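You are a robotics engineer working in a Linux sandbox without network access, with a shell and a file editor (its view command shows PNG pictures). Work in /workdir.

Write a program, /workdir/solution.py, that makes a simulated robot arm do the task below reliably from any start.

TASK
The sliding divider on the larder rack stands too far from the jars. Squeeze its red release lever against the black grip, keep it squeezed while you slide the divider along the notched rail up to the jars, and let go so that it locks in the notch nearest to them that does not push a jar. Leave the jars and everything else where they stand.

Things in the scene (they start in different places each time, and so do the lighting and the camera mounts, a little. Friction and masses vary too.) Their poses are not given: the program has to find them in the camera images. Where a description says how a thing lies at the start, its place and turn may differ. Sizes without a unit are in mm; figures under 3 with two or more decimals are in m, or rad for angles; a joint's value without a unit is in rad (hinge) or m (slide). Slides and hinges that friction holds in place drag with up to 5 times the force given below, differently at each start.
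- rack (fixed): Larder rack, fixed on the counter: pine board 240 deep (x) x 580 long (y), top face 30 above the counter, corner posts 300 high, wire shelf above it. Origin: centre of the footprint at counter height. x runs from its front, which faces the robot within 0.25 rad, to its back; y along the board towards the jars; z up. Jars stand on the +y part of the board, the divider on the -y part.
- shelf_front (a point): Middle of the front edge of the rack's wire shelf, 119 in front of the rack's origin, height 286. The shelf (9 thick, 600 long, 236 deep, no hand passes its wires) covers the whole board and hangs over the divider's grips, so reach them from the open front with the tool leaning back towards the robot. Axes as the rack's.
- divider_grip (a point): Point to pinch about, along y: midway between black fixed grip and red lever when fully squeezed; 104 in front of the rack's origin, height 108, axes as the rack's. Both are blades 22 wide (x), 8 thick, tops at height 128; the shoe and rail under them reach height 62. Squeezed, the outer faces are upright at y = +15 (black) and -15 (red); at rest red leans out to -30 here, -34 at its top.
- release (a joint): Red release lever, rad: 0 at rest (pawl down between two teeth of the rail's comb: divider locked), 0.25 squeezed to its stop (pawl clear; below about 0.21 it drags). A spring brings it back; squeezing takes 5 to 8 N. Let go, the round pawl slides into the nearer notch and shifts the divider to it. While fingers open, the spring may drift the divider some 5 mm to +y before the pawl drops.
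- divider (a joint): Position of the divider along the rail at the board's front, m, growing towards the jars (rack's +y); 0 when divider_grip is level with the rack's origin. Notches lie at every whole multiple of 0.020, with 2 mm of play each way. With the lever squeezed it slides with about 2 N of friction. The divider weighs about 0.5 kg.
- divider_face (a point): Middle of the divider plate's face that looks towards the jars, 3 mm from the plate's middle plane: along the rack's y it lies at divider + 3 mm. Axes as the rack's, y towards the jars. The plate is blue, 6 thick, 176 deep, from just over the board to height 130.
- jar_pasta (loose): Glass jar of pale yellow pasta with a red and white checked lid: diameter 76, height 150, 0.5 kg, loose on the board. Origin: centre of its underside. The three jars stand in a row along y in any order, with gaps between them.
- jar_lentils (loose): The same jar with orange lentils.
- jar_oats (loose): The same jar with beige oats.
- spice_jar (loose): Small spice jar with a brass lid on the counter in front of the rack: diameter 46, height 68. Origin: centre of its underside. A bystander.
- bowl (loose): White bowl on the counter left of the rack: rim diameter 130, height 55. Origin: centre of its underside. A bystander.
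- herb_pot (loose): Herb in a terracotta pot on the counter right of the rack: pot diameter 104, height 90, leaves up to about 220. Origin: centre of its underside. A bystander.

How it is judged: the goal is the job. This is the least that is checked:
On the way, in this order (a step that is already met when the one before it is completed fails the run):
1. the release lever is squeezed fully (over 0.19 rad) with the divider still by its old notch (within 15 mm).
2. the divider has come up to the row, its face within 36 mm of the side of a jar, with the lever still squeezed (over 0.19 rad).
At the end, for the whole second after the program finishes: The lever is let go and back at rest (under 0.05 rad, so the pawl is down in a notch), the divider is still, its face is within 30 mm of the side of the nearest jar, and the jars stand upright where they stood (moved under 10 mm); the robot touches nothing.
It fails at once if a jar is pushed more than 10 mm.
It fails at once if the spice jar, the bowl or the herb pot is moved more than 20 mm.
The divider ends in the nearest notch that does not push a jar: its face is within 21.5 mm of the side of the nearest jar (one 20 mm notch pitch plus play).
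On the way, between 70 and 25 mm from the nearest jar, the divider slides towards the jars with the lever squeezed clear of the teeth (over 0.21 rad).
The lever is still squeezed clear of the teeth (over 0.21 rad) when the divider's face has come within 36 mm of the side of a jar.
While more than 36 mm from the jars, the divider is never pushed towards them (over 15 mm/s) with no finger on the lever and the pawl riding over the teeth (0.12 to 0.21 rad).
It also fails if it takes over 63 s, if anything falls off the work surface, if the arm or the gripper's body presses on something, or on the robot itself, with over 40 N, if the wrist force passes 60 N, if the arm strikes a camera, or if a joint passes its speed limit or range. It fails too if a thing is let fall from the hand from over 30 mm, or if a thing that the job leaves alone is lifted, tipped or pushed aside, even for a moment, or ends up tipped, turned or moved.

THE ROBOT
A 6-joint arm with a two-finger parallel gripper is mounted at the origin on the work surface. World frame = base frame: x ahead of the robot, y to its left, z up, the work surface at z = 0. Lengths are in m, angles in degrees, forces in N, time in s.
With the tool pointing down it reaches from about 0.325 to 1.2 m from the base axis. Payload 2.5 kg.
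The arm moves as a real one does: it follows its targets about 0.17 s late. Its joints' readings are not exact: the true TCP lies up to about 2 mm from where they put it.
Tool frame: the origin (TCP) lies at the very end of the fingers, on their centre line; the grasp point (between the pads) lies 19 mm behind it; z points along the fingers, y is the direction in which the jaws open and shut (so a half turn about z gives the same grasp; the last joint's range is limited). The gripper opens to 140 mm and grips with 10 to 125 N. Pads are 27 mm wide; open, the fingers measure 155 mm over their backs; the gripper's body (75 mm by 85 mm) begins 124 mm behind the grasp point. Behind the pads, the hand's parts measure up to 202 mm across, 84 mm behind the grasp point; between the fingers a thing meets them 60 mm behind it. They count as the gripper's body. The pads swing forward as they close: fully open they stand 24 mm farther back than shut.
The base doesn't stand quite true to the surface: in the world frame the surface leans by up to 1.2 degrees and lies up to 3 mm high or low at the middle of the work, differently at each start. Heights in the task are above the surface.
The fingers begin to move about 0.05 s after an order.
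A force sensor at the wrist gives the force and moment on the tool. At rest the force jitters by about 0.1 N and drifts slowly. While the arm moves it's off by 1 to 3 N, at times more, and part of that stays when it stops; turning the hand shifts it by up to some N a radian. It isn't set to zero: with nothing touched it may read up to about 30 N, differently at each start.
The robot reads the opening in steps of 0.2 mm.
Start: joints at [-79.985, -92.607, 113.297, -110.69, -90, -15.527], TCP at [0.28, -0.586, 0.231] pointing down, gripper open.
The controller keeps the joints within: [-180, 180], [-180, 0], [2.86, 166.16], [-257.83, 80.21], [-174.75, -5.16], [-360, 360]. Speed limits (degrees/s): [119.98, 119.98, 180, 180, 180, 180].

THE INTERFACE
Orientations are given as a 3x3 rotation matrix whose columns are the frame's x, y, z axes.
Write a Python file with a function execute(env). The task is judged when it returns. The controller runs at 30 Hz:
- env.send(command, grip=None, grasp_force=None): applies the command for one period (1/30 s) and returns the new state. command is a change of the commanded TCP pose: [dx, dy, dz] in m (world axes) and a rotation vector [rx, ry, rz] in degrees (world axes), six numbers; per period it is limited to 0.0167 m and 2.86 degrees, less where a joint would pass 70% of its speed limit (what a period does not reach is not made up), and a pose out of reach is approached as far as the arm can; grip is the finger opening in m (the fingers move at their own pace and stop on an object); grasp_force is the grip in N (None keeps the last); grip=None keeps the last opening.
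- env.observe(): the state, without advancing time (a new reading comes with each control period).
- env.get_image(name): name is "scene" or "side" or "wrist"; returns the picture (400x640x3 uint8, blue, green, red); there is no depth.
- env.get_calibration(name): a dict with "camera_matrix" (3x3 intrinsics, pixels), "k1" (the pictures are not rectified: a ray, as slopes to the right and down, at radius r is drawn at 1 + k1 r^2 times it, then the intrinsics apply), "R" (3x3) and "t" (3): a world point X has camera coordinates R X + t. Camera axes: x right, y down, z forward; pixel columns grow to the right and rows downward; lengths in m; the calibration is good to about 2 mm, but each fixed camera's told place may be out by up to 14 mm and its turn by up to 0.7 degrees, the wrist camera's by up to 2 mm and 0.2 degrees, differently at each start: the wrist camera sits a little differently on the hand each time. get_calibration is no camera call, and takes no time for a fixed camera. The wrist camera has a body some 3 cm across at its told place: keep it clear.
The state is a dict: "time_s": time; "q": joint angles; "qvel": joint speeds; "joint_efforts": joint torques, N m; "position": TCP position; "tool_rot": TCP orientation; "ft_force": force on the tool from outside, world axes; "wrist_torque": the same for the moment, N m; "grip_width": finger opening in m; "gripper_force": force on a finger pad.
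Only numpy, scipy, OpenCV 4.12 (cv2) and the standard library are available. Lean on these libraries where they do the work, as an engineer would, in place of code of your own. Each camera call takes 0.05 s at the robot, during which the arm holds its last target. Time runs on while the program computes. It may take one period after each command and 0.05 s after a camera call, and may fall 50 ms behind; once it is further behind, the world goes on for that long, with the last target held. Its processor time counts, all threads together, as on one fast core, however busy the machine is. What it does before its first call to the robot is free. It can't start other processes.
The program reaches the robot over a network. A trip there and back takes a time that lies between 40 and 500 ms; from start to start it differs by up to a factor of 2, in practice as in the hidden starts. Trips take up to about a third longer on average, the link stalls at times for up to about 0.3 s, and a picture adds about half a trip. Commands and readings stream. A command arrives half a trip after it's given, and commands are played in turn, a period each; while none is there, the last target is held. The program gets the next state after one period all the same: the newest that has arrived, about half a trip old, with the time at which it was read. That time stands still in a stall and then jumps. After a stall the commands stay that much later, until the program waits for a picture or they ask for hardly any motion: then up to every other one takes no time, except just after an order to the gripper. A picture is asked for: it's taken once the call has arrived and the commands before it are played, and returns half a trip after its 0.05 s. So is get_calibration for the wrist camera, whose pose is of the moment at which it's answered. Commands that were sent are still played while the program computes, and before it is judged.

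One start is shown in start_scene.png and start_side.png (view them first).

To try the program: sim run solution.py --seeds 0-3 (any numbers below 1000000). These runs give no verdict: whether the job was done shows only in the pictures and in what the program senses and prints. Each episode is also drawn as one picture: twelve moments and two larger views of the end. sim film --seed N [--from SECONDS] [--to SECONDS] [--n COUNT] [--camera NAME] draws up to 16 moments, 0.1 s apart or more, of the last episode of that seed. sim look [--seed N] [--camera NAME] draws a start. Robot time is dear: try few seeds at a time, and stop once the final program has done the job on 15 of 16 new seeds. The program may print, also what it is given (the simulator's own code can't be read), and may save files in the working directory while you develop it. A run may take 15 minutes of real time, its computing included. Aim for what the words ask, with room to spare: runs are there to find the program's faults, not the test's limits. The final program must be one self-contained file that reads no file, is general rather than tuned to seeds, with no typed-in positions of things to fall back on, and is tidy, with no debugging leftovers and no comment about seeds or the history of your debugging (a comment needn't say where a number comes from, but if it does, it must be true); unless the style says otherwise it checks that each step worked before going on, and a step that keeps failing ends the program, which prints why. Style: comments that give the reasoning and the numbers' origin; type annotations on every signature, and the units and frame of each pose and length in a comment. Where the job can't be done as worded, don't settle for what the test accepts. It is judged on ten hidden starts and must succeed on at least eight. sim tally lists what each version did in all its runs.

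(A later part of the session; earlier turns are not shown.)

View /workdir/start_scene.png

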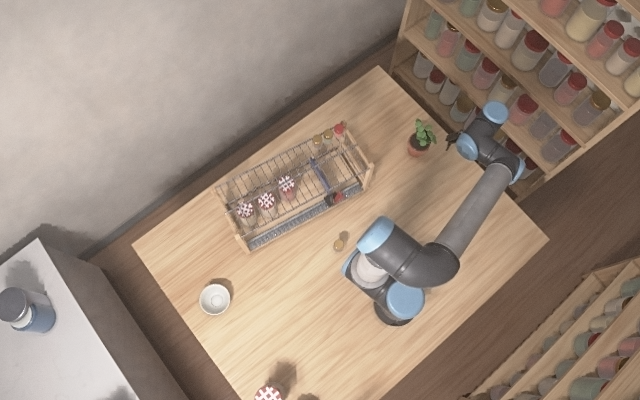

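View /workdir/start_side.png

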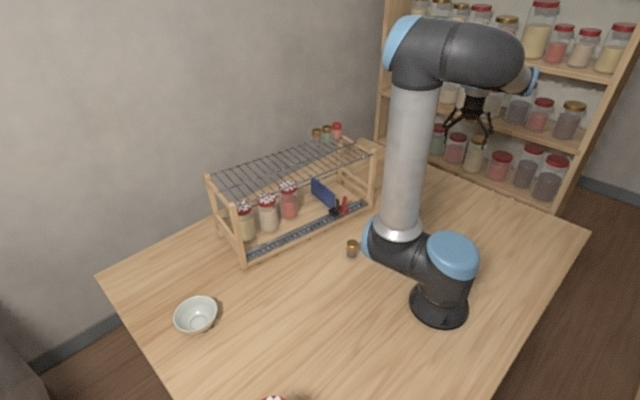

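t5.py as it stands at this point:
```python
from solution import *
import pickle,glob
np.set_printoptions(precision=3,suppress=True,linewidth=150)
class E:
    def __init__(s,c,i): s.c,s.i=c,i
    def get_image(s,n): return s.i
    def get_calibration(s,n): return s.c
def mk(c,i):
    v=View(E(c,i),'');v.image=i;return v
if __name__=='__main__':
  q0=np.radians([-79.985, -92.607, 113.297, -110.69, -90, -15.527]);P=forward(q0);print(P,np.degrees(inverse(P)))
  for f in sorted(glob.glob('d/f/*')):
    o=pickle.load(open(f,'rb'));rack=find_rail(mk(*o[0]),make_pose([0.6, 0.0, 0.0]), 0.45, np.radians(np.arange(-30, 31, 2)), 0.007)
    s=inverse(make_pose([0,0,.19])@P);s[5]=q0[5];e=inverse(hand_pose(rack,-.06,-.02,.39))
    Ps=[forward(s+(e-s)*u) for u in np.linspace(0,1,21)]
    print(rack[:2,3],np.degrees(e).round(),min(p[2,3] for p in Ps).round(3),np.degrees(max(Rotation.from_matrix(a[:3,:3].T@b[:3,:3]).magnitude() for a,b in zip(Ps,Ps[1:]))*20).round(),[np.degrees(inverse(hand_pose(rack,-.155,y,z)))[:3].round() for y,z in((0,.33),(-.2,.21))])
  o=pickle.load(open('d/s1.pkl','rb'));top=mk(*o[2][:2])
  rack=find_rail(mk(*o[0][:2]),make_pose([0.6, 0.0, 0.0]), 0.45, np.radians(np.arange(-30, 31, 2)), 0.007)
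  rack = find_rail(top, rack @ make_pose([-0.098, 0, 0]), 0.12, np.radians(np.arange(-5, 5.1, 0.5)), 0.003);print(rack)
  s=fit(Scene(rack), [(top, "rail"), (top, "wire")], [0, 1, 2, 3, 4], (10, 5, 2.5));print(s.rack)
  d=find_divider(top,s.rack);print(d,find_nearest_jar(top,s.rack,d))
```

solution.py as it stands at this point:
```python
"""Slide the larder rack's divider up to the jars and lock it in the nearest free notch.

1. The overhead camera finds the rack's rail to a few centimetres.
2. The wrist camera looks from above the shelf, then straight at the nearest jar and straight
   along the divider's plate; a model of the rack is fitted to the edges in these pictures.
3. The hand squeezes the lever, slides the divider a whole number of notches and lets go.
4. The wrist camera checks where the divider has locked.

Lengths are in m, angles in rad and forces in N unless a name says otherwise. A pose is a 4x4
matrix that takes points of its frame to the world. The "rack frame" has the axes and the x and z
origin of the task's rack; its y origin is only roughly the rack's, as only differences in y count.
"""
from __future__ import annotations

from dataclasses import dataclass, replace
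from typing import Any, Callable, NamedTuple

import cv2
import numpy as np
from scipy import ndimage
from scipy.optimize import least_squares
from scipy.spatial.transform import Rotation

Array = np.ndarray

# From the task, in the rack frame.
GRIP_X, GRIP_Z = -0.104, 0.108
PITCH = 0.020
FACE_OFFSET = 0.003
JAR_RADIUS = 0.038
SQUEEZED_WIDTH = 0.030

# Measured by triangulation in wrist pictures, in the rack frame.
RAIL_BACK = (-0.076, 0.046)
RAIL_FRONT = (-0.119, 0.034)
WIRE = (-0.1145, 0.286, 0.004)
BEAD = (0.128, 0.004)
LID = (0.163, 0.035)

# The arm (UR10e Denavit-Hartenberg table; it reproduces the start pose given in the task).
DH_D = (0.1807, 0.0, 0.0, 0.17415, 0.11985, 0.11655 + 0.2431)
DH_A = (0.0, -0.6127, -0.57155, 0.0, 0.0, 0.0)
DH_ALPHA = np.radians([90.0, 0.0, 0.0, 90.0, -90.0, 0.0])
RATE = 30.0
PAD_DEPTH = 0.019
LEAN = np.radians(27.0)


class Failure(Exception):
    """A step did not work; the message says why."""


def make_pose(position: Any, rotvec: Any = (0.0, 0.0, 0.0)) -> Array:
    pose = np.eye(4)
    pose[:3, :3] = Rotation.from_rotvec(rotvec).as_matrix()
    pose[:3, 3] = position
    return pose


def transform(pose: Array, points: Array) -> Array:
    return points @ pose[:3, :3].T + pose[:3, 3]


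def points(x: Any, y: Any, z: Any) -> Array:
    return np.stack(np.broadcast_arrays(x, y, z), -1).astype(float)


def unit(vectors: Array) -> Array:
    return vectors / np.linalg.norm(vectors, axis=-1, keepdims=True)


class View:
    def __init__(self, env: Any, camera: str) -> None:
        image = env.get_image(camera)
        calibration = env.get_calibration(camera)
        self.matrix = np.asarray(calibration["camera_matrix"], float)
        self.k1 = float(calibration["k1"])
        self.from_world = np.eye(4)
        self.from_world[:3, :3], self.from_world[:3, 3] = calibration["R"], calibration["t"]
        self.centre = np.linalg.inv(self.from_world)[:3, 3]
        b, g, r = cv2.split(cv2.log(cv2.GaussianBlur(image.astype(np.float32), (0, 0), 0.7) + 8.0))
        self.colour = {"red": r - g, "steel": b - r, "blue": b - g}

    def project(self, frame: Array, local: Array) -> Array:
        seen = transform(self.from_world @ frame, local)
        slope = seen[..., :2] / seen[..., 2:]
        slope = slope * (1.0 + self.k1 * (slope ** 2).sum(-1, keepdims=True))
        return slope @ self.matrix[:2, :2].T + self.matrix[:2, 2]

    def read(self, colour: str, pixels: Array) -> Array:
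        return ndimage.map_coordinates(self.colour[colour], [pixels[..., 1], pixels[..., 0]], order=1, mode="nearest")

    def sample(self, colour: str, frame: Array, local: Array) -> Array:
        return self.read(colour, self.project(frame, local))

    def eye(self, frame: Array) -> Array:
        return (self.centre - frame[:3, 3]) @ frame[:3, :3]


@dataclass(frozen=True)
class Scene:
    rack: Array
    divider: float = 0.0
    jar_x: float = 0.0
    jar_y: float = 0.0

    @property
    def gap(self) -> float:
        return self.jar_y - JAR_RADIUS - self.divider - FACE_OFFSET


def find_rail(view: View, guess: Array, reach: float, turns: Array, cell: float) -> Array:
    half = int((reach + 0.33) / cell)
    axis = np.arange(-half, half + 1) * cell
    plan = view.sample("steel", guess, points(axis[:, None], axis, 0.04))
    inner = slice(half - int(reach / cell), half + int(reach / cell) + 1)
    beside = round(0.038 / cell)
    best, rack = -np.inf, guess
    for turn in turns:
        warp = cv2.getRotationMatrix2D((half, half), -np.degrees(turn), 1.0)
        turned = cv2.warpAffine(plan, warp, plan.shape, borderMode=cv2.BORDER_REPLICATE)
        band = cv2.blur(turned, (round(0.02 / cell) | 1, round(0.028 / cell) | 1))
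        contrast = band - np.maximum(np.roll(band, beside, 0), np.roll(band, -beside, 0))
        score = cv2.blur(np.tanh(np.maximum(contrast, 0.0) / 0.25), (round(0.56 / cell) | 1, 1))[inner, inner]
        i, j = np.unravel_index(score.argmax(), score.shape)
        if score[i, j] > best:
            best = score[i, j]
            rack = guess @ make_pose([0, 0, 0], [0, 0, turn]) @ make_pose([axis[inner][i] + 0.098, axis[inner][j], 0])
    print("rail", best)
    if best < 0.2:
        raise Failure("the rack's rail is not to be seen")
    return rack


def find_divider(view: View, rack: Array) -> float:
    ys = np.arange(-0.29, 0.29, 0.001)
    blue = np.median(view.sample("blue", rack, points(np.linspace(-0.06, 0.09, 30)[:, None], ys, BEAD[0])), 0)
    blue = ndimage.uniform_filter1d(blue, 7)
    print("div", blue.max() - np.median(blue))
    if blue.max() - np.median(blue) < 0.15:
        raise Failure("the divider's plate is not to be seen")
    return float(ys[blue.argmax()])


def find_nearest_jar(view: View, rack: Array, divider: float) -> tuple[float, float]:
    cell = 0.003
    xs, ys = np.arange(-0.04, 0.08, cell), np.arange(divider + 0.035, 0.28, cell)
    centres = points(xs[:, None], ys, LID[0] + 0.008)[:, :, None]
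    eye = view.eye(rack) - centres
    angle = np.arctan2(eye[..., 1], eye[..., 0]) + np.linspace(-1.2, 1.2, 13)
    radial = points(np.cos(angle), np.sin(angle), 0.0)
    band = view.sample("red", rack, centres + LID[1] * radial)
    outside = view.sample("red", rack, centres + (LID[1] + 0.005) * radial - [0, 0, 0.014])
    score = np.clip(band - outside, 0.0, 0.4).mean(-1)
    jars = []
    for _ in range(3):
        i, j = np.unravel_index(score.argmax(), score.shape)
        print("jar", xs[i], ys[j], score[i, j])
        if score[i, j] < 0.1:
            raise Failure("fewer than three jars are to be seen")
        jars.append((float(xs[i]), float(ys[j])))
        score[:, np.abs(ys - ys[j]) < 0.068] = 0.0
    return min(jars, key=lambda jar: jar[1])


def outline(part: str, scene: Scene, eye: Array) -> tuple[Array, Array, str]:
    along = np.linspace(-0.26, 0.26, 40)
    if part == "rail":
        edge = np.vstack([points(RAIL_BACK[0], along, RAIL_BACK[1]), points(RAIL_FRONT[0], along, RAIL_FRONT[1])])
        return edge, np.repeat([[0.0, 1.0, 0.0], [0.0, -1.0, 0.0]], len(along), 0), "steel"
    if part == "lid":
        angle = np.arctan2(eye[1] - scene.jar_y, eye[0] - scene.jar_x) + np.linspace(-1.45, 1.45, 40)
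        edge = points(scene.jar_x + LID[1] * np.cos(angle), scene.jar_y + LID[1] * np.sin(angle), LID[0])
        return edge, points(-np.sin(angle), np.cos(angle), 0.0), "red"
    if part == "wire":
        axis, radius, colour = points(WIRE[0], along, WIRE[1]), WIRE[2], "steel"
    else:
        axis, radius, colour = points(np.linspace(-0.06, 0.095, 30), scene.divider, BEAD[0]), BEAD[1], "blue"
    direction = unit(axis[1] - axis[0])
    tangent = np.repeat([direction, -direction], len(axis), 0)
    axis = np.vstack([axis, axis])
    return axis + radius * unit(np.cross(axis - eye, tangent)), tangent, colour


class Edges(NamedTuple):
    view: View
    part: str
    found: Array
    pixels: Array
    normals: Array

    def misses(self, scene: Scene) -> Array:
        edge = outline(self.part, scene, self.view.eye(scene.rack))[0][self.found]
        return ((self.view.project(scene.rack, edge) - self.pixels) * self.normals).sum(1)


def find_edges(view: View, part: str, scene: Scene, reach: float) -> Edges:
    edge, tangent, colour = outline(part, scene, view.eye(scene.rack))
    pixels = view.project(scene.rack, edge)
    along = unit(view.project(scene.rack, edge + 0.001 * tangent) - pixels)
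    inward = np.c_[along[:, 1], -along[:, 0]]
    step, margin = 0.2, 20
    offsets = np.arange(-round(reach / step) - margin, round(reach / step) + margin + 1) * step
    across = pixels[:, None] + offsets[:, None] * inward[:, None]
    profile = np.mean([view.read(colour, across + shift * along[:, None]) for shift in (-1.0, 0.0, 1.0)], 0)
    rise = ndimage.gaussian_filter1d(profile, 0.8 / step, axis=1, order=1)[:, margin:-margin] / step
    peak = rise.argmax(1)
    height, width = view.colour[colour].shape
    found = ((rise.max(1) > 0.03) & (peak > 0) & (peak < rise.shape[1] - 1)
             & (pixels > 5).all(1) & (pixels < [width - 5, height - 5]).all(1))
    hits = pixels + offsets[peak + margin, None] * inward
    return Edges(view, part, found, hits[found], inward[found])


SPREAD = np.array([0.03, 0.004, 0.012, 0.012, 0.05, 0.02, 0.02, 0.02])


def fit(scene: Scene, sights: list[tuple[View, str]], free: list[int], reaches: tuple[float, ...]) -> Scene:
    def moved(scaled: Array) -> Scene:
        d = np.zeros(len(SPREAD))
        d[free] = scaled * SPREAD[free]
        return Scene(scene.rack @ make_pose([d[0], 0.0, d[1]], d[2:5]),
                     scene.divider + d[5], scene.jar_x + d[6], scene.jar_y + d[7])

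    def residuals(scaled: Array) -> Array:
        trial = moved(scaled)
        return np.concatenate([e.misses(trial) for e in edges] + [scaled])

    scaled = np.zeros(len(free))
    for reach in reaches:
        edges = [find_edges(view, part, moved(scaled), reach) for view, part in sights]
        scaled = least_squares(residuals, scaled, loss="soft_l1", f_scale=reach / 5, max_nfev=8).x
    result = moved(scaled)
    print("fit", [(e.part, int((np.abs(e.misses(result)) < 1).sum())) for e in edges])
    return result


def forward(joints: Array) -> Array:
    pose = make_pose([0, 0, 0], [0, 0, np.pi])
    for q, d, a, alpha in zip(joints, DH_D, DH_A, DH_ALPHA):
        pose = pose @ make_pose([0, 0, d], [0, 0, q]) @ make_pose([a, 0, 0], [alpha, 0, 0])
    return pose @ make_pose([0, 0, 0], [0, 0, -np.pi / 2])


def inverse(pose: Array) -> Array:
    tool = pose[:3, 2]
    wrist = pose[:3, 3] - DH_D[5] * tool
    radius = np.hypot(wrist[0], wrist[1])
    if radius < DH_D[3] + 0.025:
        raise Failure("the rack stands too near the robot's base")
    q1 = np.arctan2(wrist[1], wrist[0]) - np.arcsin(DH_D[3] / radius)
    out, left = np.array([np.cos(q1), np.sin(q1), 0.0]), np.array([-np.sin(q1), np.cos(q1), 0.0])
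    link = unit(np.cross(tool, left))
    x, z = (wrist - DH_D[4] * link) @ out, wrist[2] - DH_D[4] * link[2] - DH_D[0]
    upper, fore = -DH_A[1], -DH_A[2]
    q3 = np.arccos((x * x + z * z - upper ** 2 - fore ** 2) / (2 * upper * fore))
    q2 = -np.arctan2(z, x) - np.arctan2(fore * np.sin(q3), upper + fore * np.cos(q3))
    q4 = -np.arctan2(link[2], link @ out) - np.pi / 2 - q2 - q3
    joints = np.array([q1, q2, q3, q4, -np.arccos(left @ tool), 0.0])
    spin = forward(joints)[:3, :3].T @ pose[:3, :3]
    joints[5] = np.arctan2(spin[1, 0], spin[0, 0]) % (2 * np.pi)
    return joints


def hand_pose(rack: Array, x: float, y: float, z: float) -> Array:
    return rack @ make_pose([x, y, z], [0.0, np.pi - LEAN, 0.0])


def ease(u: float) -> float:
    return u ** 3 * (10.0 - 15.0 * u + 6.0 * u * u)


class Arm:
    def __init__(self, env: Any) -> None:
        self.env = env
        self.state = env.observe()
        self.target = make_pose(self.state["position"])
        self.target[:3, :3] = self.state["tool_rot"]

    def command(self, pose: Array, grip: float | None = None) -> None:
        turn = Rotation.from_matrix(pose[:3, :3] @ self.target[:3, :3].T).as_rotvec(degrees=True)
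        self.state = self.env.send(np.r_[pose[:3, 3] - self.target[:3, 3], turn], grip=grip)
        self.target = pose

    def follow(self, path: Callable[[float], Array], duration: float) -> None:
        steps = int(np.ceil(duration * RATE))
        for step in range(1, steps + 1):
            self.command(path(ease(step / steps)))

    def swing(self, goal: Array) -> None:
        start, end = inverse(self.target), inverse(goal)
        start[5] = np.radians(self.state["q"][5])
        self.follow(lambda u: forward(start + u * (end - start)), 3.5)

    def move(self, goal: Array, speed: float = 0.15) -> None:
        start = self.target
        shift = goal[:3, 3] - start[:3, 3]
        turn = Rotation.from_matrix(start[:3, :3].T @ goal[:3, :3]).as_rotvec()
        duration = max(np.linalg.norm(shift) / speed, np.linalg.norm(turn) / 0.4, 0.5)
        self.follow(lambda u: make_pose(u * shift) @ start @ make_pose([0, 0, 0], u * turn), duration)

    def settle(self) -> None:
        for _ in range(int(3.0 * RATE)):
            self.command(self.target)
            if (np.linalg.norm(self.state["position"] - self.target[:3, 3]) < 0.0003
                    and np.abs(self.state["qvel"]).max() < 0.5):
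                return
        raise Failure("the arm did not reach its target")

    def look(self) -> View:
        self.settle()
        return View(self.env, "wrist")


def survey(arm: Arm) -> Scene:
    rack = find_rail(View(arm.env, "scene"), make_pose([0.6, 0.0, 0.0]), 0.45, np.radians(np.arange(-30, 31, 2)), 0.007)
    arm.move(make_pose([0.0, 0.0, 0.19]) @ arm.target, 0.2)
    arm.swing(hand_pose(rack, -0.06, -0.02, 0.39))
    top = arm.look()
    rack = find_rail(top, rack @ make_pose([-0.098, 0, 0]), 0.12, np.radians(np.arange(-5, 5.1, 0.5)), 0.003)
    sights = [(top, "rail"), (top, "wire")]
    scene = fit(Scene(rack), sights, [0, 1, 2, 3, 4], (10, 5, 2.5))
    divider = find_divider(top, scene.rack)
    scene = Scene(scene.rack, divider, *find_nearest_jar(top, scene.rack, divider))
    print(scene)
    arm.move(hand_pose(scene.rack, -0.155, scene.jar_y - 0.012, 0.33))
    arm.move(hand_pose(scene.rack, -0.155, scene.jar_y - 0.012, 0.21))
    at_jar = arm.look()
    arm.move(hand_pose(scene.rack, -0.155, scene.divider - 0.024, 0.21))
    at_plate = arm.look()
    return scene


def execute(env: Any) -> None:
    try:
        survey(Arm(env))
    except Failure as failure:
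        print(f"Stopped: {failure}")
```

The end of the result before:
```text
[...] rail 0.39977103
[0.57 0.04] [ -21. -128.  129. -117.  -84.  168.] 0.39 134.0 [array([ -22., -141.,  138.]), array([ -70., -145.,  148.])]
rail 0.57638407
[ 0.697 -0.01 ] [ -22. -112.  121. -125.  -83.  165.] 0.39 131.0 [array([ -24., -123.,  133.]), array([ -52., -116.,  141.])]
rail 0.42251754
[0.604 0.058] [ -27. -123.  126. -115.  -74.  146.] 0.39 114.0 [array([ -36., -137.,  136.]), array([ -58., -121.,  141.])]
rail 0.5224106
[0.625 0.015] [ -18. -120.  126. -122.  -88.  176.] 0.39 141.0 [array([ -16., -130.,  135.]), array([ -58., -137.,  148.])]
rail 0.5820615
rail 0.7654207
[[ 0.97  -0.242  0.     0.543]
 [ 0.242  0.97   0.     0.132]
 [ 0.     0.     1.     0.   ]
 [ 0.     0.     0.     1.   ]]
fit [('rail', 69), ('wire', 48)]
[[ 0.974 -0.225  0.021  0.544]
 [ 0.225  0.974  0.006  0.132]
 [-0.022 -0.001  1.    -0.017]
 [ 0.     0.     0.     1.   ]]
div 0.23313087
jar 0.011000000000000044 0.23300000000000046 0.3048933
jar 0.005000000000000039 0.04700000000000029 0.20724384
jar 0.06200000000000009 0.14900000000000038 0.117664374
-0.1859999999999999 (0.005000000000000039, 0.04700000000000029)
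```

```bash
cd /workdir; sed -i 's/sights, \[0, 1, 2, 3, 4\], (10/sights, [0, 2, 3, 4], (10/; s/0.0, 0.0, 0.19\]) @ arm/0.0, 0.0, 0.22]) @ arm/; s/-0.06, -0.02, 0.39/-0.06, -0.02, 0.40/; s/(end - start)), 3.5)/(end - start)), 3.8)/' solution.py; cat solution.py wrap.txt > dev.py; sim run dev.py --seeds 4-7
cat > show.py <<'E'
import pickle,cv2,numpy as np,glob,sys
R=[]
for f in sorted(glob.glob('d/r/*'))[-int(sys.argv[1]):]:
    im,cal,log=pickle.load(open(f,'rb'));L=[cv2.rotate(i,cv2.ROTATE_180) for n,i,k in im if n=='wrist'];L=L[int(sys.argv[2]):]+[L[0]*0]*3;R.append(np.hstack(L[:3]))
cv2.imwrite('d/a.png',np.vstack(R))
E
python3 show.py 4 0
```

View /workdir/d/a.png

```text
seed 4: ran (13.31 s, 0.08 s of it while the program computed)
  peaks (forces smoothed over 0.04 s; joint_speed as a share of its limit): {'wrist_N': 2.52, 'joint_speed': 0.52}
  printed:
    rail 0.5288263
    rail 0.80401474
    fit [('rail', 70), ('wire', 23)]
    div 0.40787473
    jar 0.035000000000000066 0.13100000000000037 0.37518075
    jar 0.023000000000000055 0.22700000000000045 0.35047385
    jar 0.01700000000000005 0.029000000000000276 0.25713885
    Scene(rack=array([[ 0.978563  ,  0.20594066,  0.00170073,  0.61802079],
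           [-0.20589818,  0.97811337,  0.03000288,  0.04420916],
           [ 0.00451531, -0.02970988,  0.99954837,  0.        ],
           [ 0.        ,  0.        ,  0.        ,  1.        ]]), divider=-0.11699999999999983, jar_x=0.01700000000000005, jar_y=0.029000000000000276)
    d/r/1799216747004.pkl
seed 5: ran (13.66 s, 0.1 s of it while the program computed)
  peaks (forces smoothed over 0.04 s; joint_speed as a share of its limit): {'wrist_N': 2.41, 'joint_speed': 0.49}
  printed:
    rail 0.57069665
    rail 0.80010307
    fit [('rail', 68), ('wire', 35)]
    div 0.37677014
    jar 0.0020000000000000365 0.13400000000000037 0.36538363
    jar 0.01700000000000005 0.029000000000000276 0.3532855
    jar 0.005000000000000039 0.22400000000000045 0.3305303
    Scene(rack=array([[ 0.99337802,  0.11451331, -0.00931685,  0.65690905],
           [-0.11416455,  0.99294913,  0.03191371,  0.01412878],
           [ 0.0129057 , -0.03063872,  0.9994472 ,  0.        ],
           [ 0.        ,  0.        ,  0.        ,  1.        ]]), divider=-0.15899999999999986, jar_x=0.01700000000000005, jar_y=0.029000000000000276)
    d/r/1799216743456.pkl
seed 6: ran (12.47 s, 0.15 s of it while the program computed)
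  peaks (forces smoothed over 0.04 s; joint_speed as a share of its limit): {'wrist_N': 1.55, 'joint_speed': 0.47}
  printed:
    rail 0.49620876
    rail 0.79997253
    fit [('rail', 69), ('wire', 27)]
    div 0.43384558
    jar 0.02900000000000006 0.12200000000000036 0.3779412
    jar 0.04100000000000007 0.23300000000000046 0.3580067
    jar 0.0020000000000000365 0.038000000000000284 0.2721833
    Scene(rack=array([[ 0.99828914,  0.05805655, -0.00694408,  0.63942381],
           [-0.05799218,  0.99827521,  0.00913857, -0.03664789],
           [ 0.00746266, -0.00872023,  0.99993413,  0.        ],
           [ 0.        ,  0.        ,  0.        ,  1.        ]]), divider=-0.18299999999999988, jar_x=0.0020000000000000365, jar_y=0.038000000000000284)
    d/r/1799216740774.pkl
seed 7: ran (13.45 s, 0.12 s of it while the program computed)
  peaks (forces smoothed over 0.04 s; joint_speed as a share of its limit): {'wrist_N': 1.53, 'joint_speed': 0.57}
  printed:
    rail 0.5780892
    rail 0.82840747
    fit [('rail', 64), ('wire', 24)]
    div 0.45559233
    jar 0.014000000000000047 0.23700000000000046 0.34228903
    jar 0.035000000000000066 0.12900000000000036 0.33874267
    jar 0.011000000000000044 0.009000000000000258 0.33084184
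    Scene(rack=array([[ 0.99065506,  0.13535542, -0.01677675,  0.60274263],
           [-0.1351053 ,  0.99071396,  0.01524477,  0.19956329],
           [ 0.01868443, -0.01283568,  0.99974304,  0.        ],
           [ 0.        ,  0.        ,  0.        ,  1.        ]]), divider=-0.14599999999999985, jar_x=0.011000000000000044, jar_y=0.009000000000000258)
    d/r/1799216740766.pkl
seed 4 drawn, picture: /workdir/pics/film_23_4.png
seed 5 drawn, picture: /workdir/pics/film_23_5.png
seed 6 drawn, picture: /workdir/pics/film_23_6.png
seed 7 drawn, picture: /workdir/pics/film_23_7.png
4 run
```

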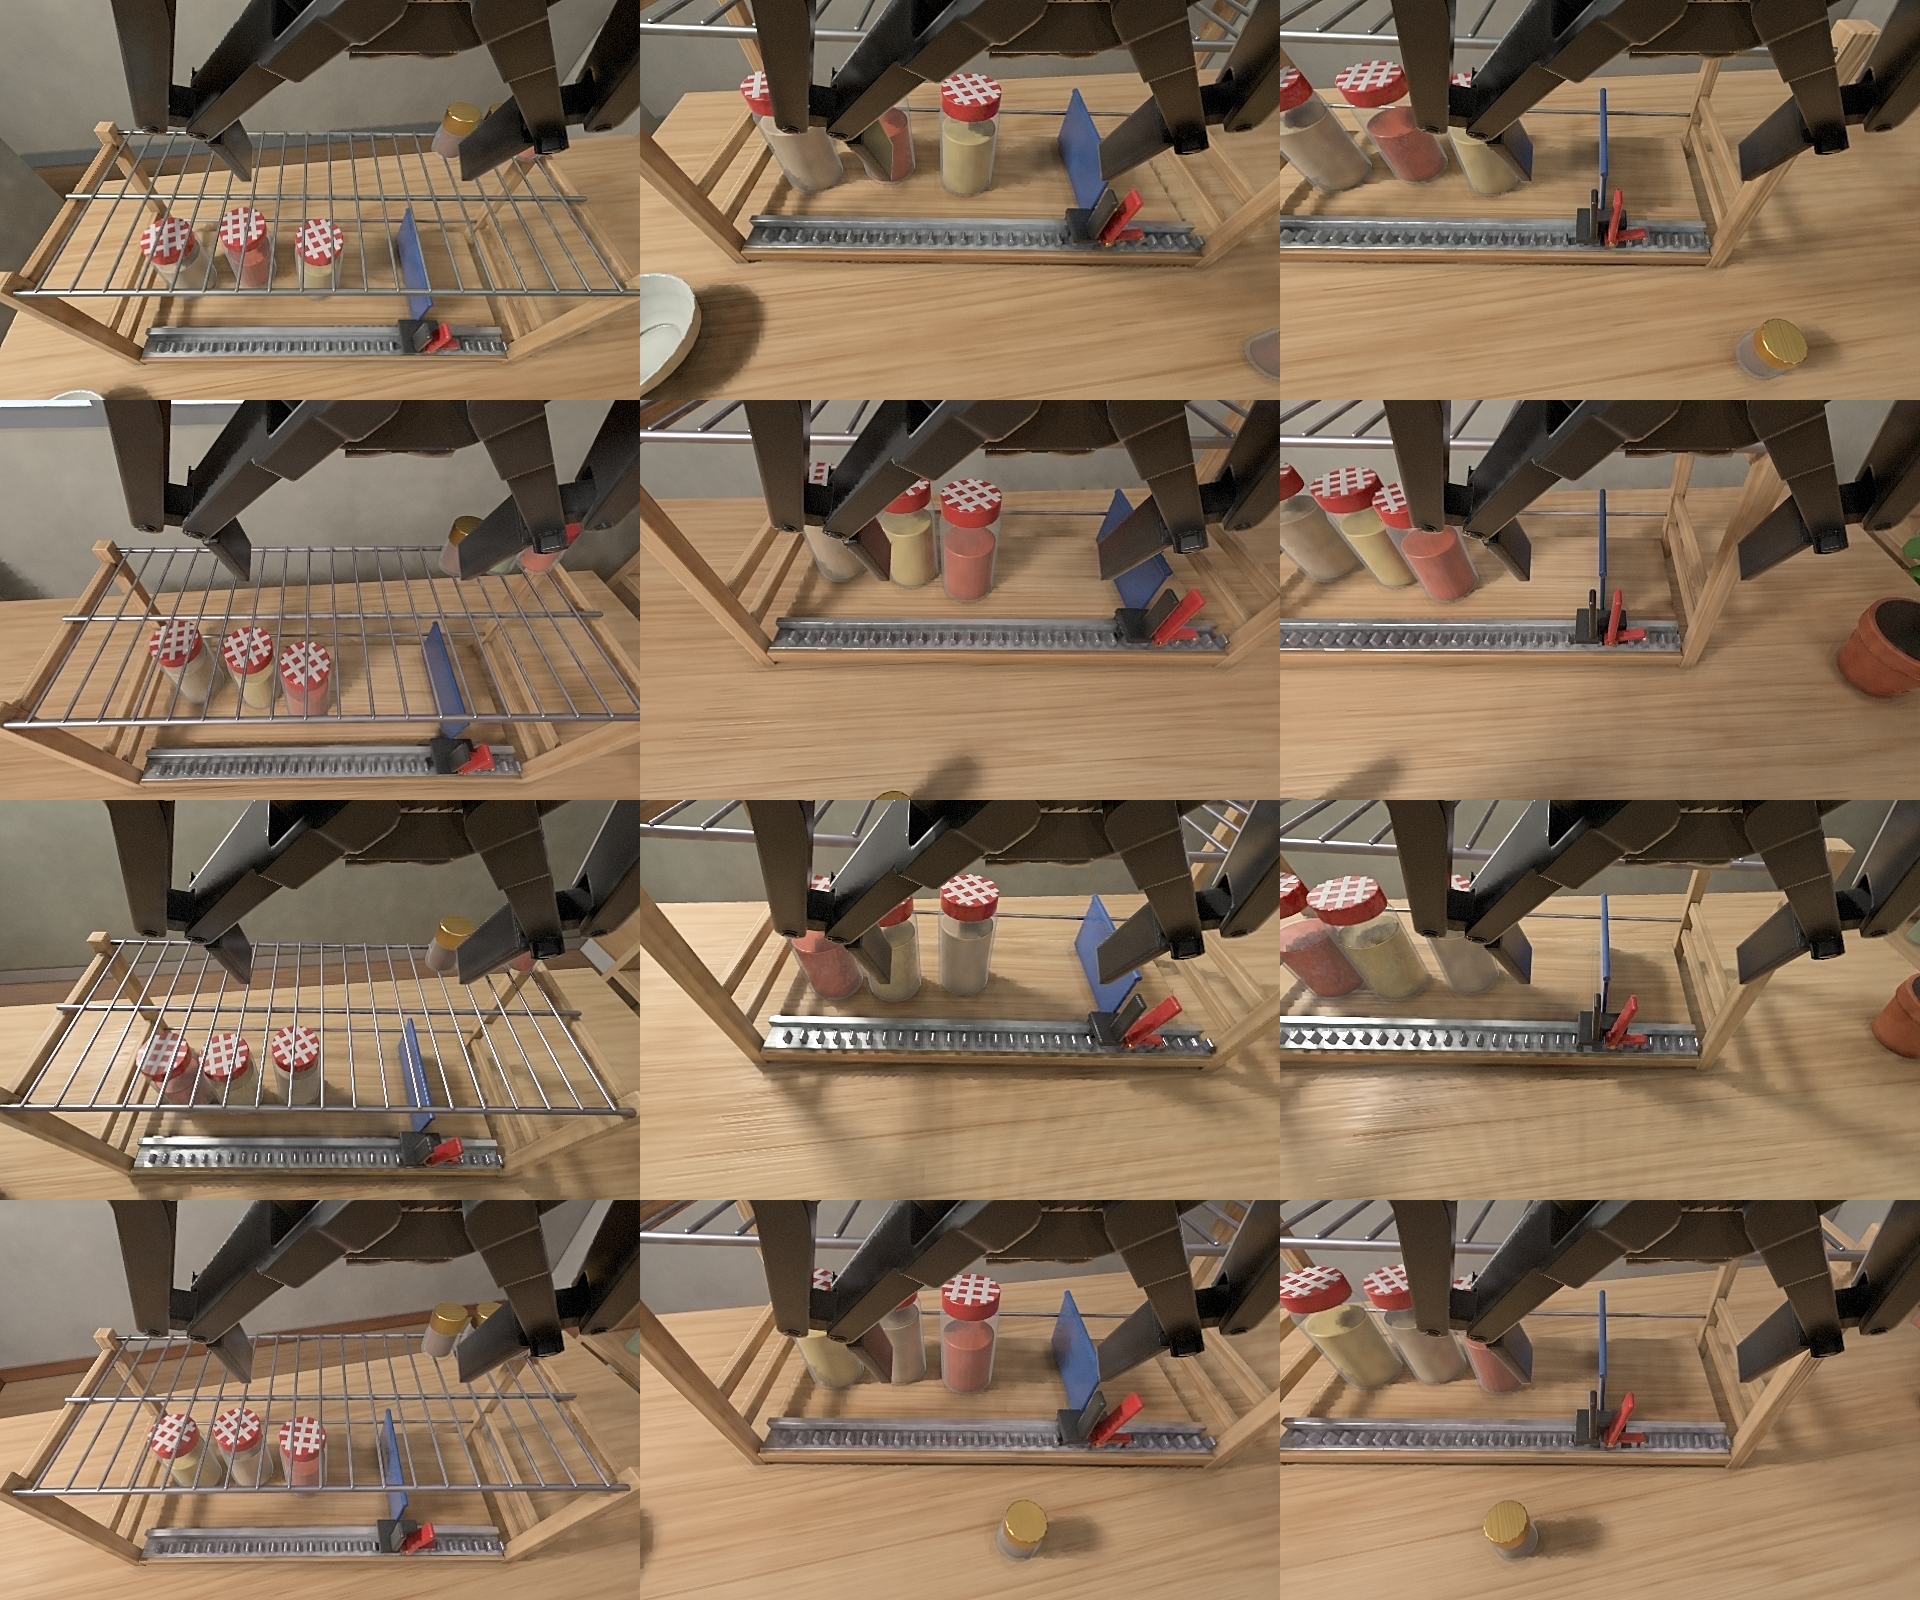

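```bash
cd /workdir; cat > t6.py <<'E'
import solution as S
from t5 import *
import sys
S.print=lambda *a:None
def load(f):
    im,cal,log=pickle.load(open(f,'rb'));return [mk(c,i[1]) for c,i in zip(cal,im)]
def init(V):
    rack = find_rail(V[0], make_pose([0.6, 0.0, 0.0]), 0.45, np.radians(np.arange(-30, 31, 2)), 0.007);top=V[1]
    rack = find_rail(top, rack @ make_pose([-0.098, 0, 0]), 0.12, np.radians(np.arange(-5, 5.1, 0.5)), 0.003)
    s=fit(Scene(rack), [(top, "rail"), (top, "wire")], [0,2, 3, 4], (10, 5, 2.5));d=find_divider(top,s.rack)
    return Scene(s.rack,d,*find_nearest_jar(top,s.rack,d))
def sights(V): return [(v,p) for v in V[1:4] for p in ('rail','wire','bead')]+[(V[1],'lid'),(V[2],'lid')]
def mv(s,d): return Scene(s.rack @ make_pose([d[0], 0.0, d[1]], d[2:5]),s.divider + d[5], s.jar_x + d[6], s.jar_y + d[7])
def setg(g): S.RAIL_BACK=g[0:2];S.RAIL_FRONT=g[2:4];S.WIRE=g[4:7];S.BEAD=g[7:9];S.LID=g[9:11]
def draw(v,s,parts,box):
    im=cv2.resize(v.image,None,fx=4,fy=4,interpolation=cv2.INTER_CUBIC)
    P=[outline(p,s,v.eye(s.rack))[0] for p in parts]
    for a in v.project(s.rack,np.vstack(P)): cv2.circle(im,tuple(((a+.5)*4).astype(int)),1,(0,255,0),-1)
    for y0,y1 in((.007,.015),(-.034,-.026)):
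        cv2.polylines(im,[((v.project(s.rack,np.array([[-.115,y0,.128],[-.093,y0,.128],[-.093,y1,.128],[-.115,y1,.128]])+[0,s.divider,0])+.5)*4).astype(np.int32)],True,(255,255,0))
    return cv2.rotate(im,cv2.ROTATE_180)[box[1]*4:box[3]*4,box[0]*4:box[2]*4]
if __name__=='__main__':
  VV=[load(f) for f in sorted(glob.glob('d/r/*'))];SS=[fit(init(V),sights(V),list(range(8)),(8,4)) for V in VV]
  g0=np.r_[RAIL_BACK,RAIL_FRONT,WIRE,BEAD,LID];g=g0.copy();n=len(VV)
  for reach in (5,3,2.5,2):
    setg(g);EE=[[find_edges(v,p,s,reach) for v,p in sights(V)] for V,s in zip(VV,SS)]
    def res(x):
        setg(x[:11]);o=[];T=[mv(s,x[11+8*i:19+8*i]) for i,s in enumerate(SS)]
        for E_,t in zip(EE,T): o+=[e.misses(t) for e in E_]
        return np.concatenate(o+[np.array([(x[4]+.119-x[6])*1e4,(x[5]-.286)*1e4,np.mean([t.rack[2,0] for t in T])*3e2])])
    r=least_squares(res,np.r_[g,np.zeros(8*n)],loss='soft_l1',f_scale=.4,x_scale=.01,max_nfev=15);g=r.x[:11];SS=[mv(s,r.x[11+8*i:19+8*i]) for i,s in enumerate(SS)];print((g*1000).round(1))
  setg(g)
  for s,E_ in zip(SS,EE):
    print(s.rack[2],round(s.gap*1000,1),round(s.jar_x,3),[(e.part,int((abs(e.misses(s))<1).sum()),round(float(np.median(abs(e.misses(s)))),2)) for e in E_])
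  cv2.imwrite('d/a.png',np.vstack([np.hstack([draw(V[2],s,['rail','wire','bead','lid'],(270,20,560,270)),draw(V[3],s,['rail','wire','bead'],(250,20,420,270))]) for V,s in list(zip(VV,SS))[2:4]]))
E
time python3 t6.py
```

View /workdir/d/a.png

```text
[ -77.2   45.1 -120.4   36.  -116.5  286.1    2.5  125.2    4.4  162.2   34. ]
[ -73.3   45.8 -116.    35.6 -116.7  286.     2.3  128.     4.3  163.6   33.6]
[ -72.4   45.4 -115.    35.1 -116.7  286.     2.3  128.4    4.2  163.1   33.5]
[ -72.7   44.5 -115.4   34.2 -116.7  286.     2.3  128.     4.2  161.9   33.5]
[0.    0.012 1.    0.003] 119.0 0.008 [('rail', 72, 0.3), ('wire', 67, 0.28), ('bead', 29, 0.29), ('rail', 68, 0.19), ('wire', 2, 1.03), ('bead', 23, 0.19), ('rail', 71, 0.21), ('wire', 3, 0.93), ('bead', 51, 0.3), ('lid', 33, 0.27), ('lid', 40, 0.11)]
[-0.019 -0.003  1.    -0.001] 182.8 -0.001 [('rail', 67, 0.25), ('wire', 69, 0.15), ('bead', 30, 0.2), ('rail', 70, 0.35), ('wire', 1, 1.13), ('bead', 18, 0.42), ('rail', 61, 0.72), ('wire', 4, 0.85), ('bead', 60, 0.31), ('lid', 36, 0.33), ('lid', 40, 0.22)]
[-0.01   0.015  1.    -0.004] 156.8 0.015 [('rail', 71, 0.37), ('wire', 65, 0.39), ('bead', 29, 0.4), ('rail', 71, 0.2), ('wire', 1, 1.25), ('bead', 18, 0.54), ('rail', 72, 0.26), ('wire', 6, 0.94), ('bead', 59, 0.15), ('lid', 33, 0.55), ('lid', 40, 0.29)]
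[-0.017 -0.009  1.    -0.003] 108.4 0.015 [('rail', 74, 0.25), ('wire', 68, 0.28), ('bead', 38, 0.78), ('rail', 71, 0.22), ('wire', 2, 0.34), ('bead', 26, 0.1), ('rail', 71, 0.2), ('wire', 4, 0.34), ('bead', 53, 0.24), ('lid', 31, 0.23), ('lid', 40, 0.09)]

real	0m19.230s
user	0m28.611s
sys	0m0.643s
```

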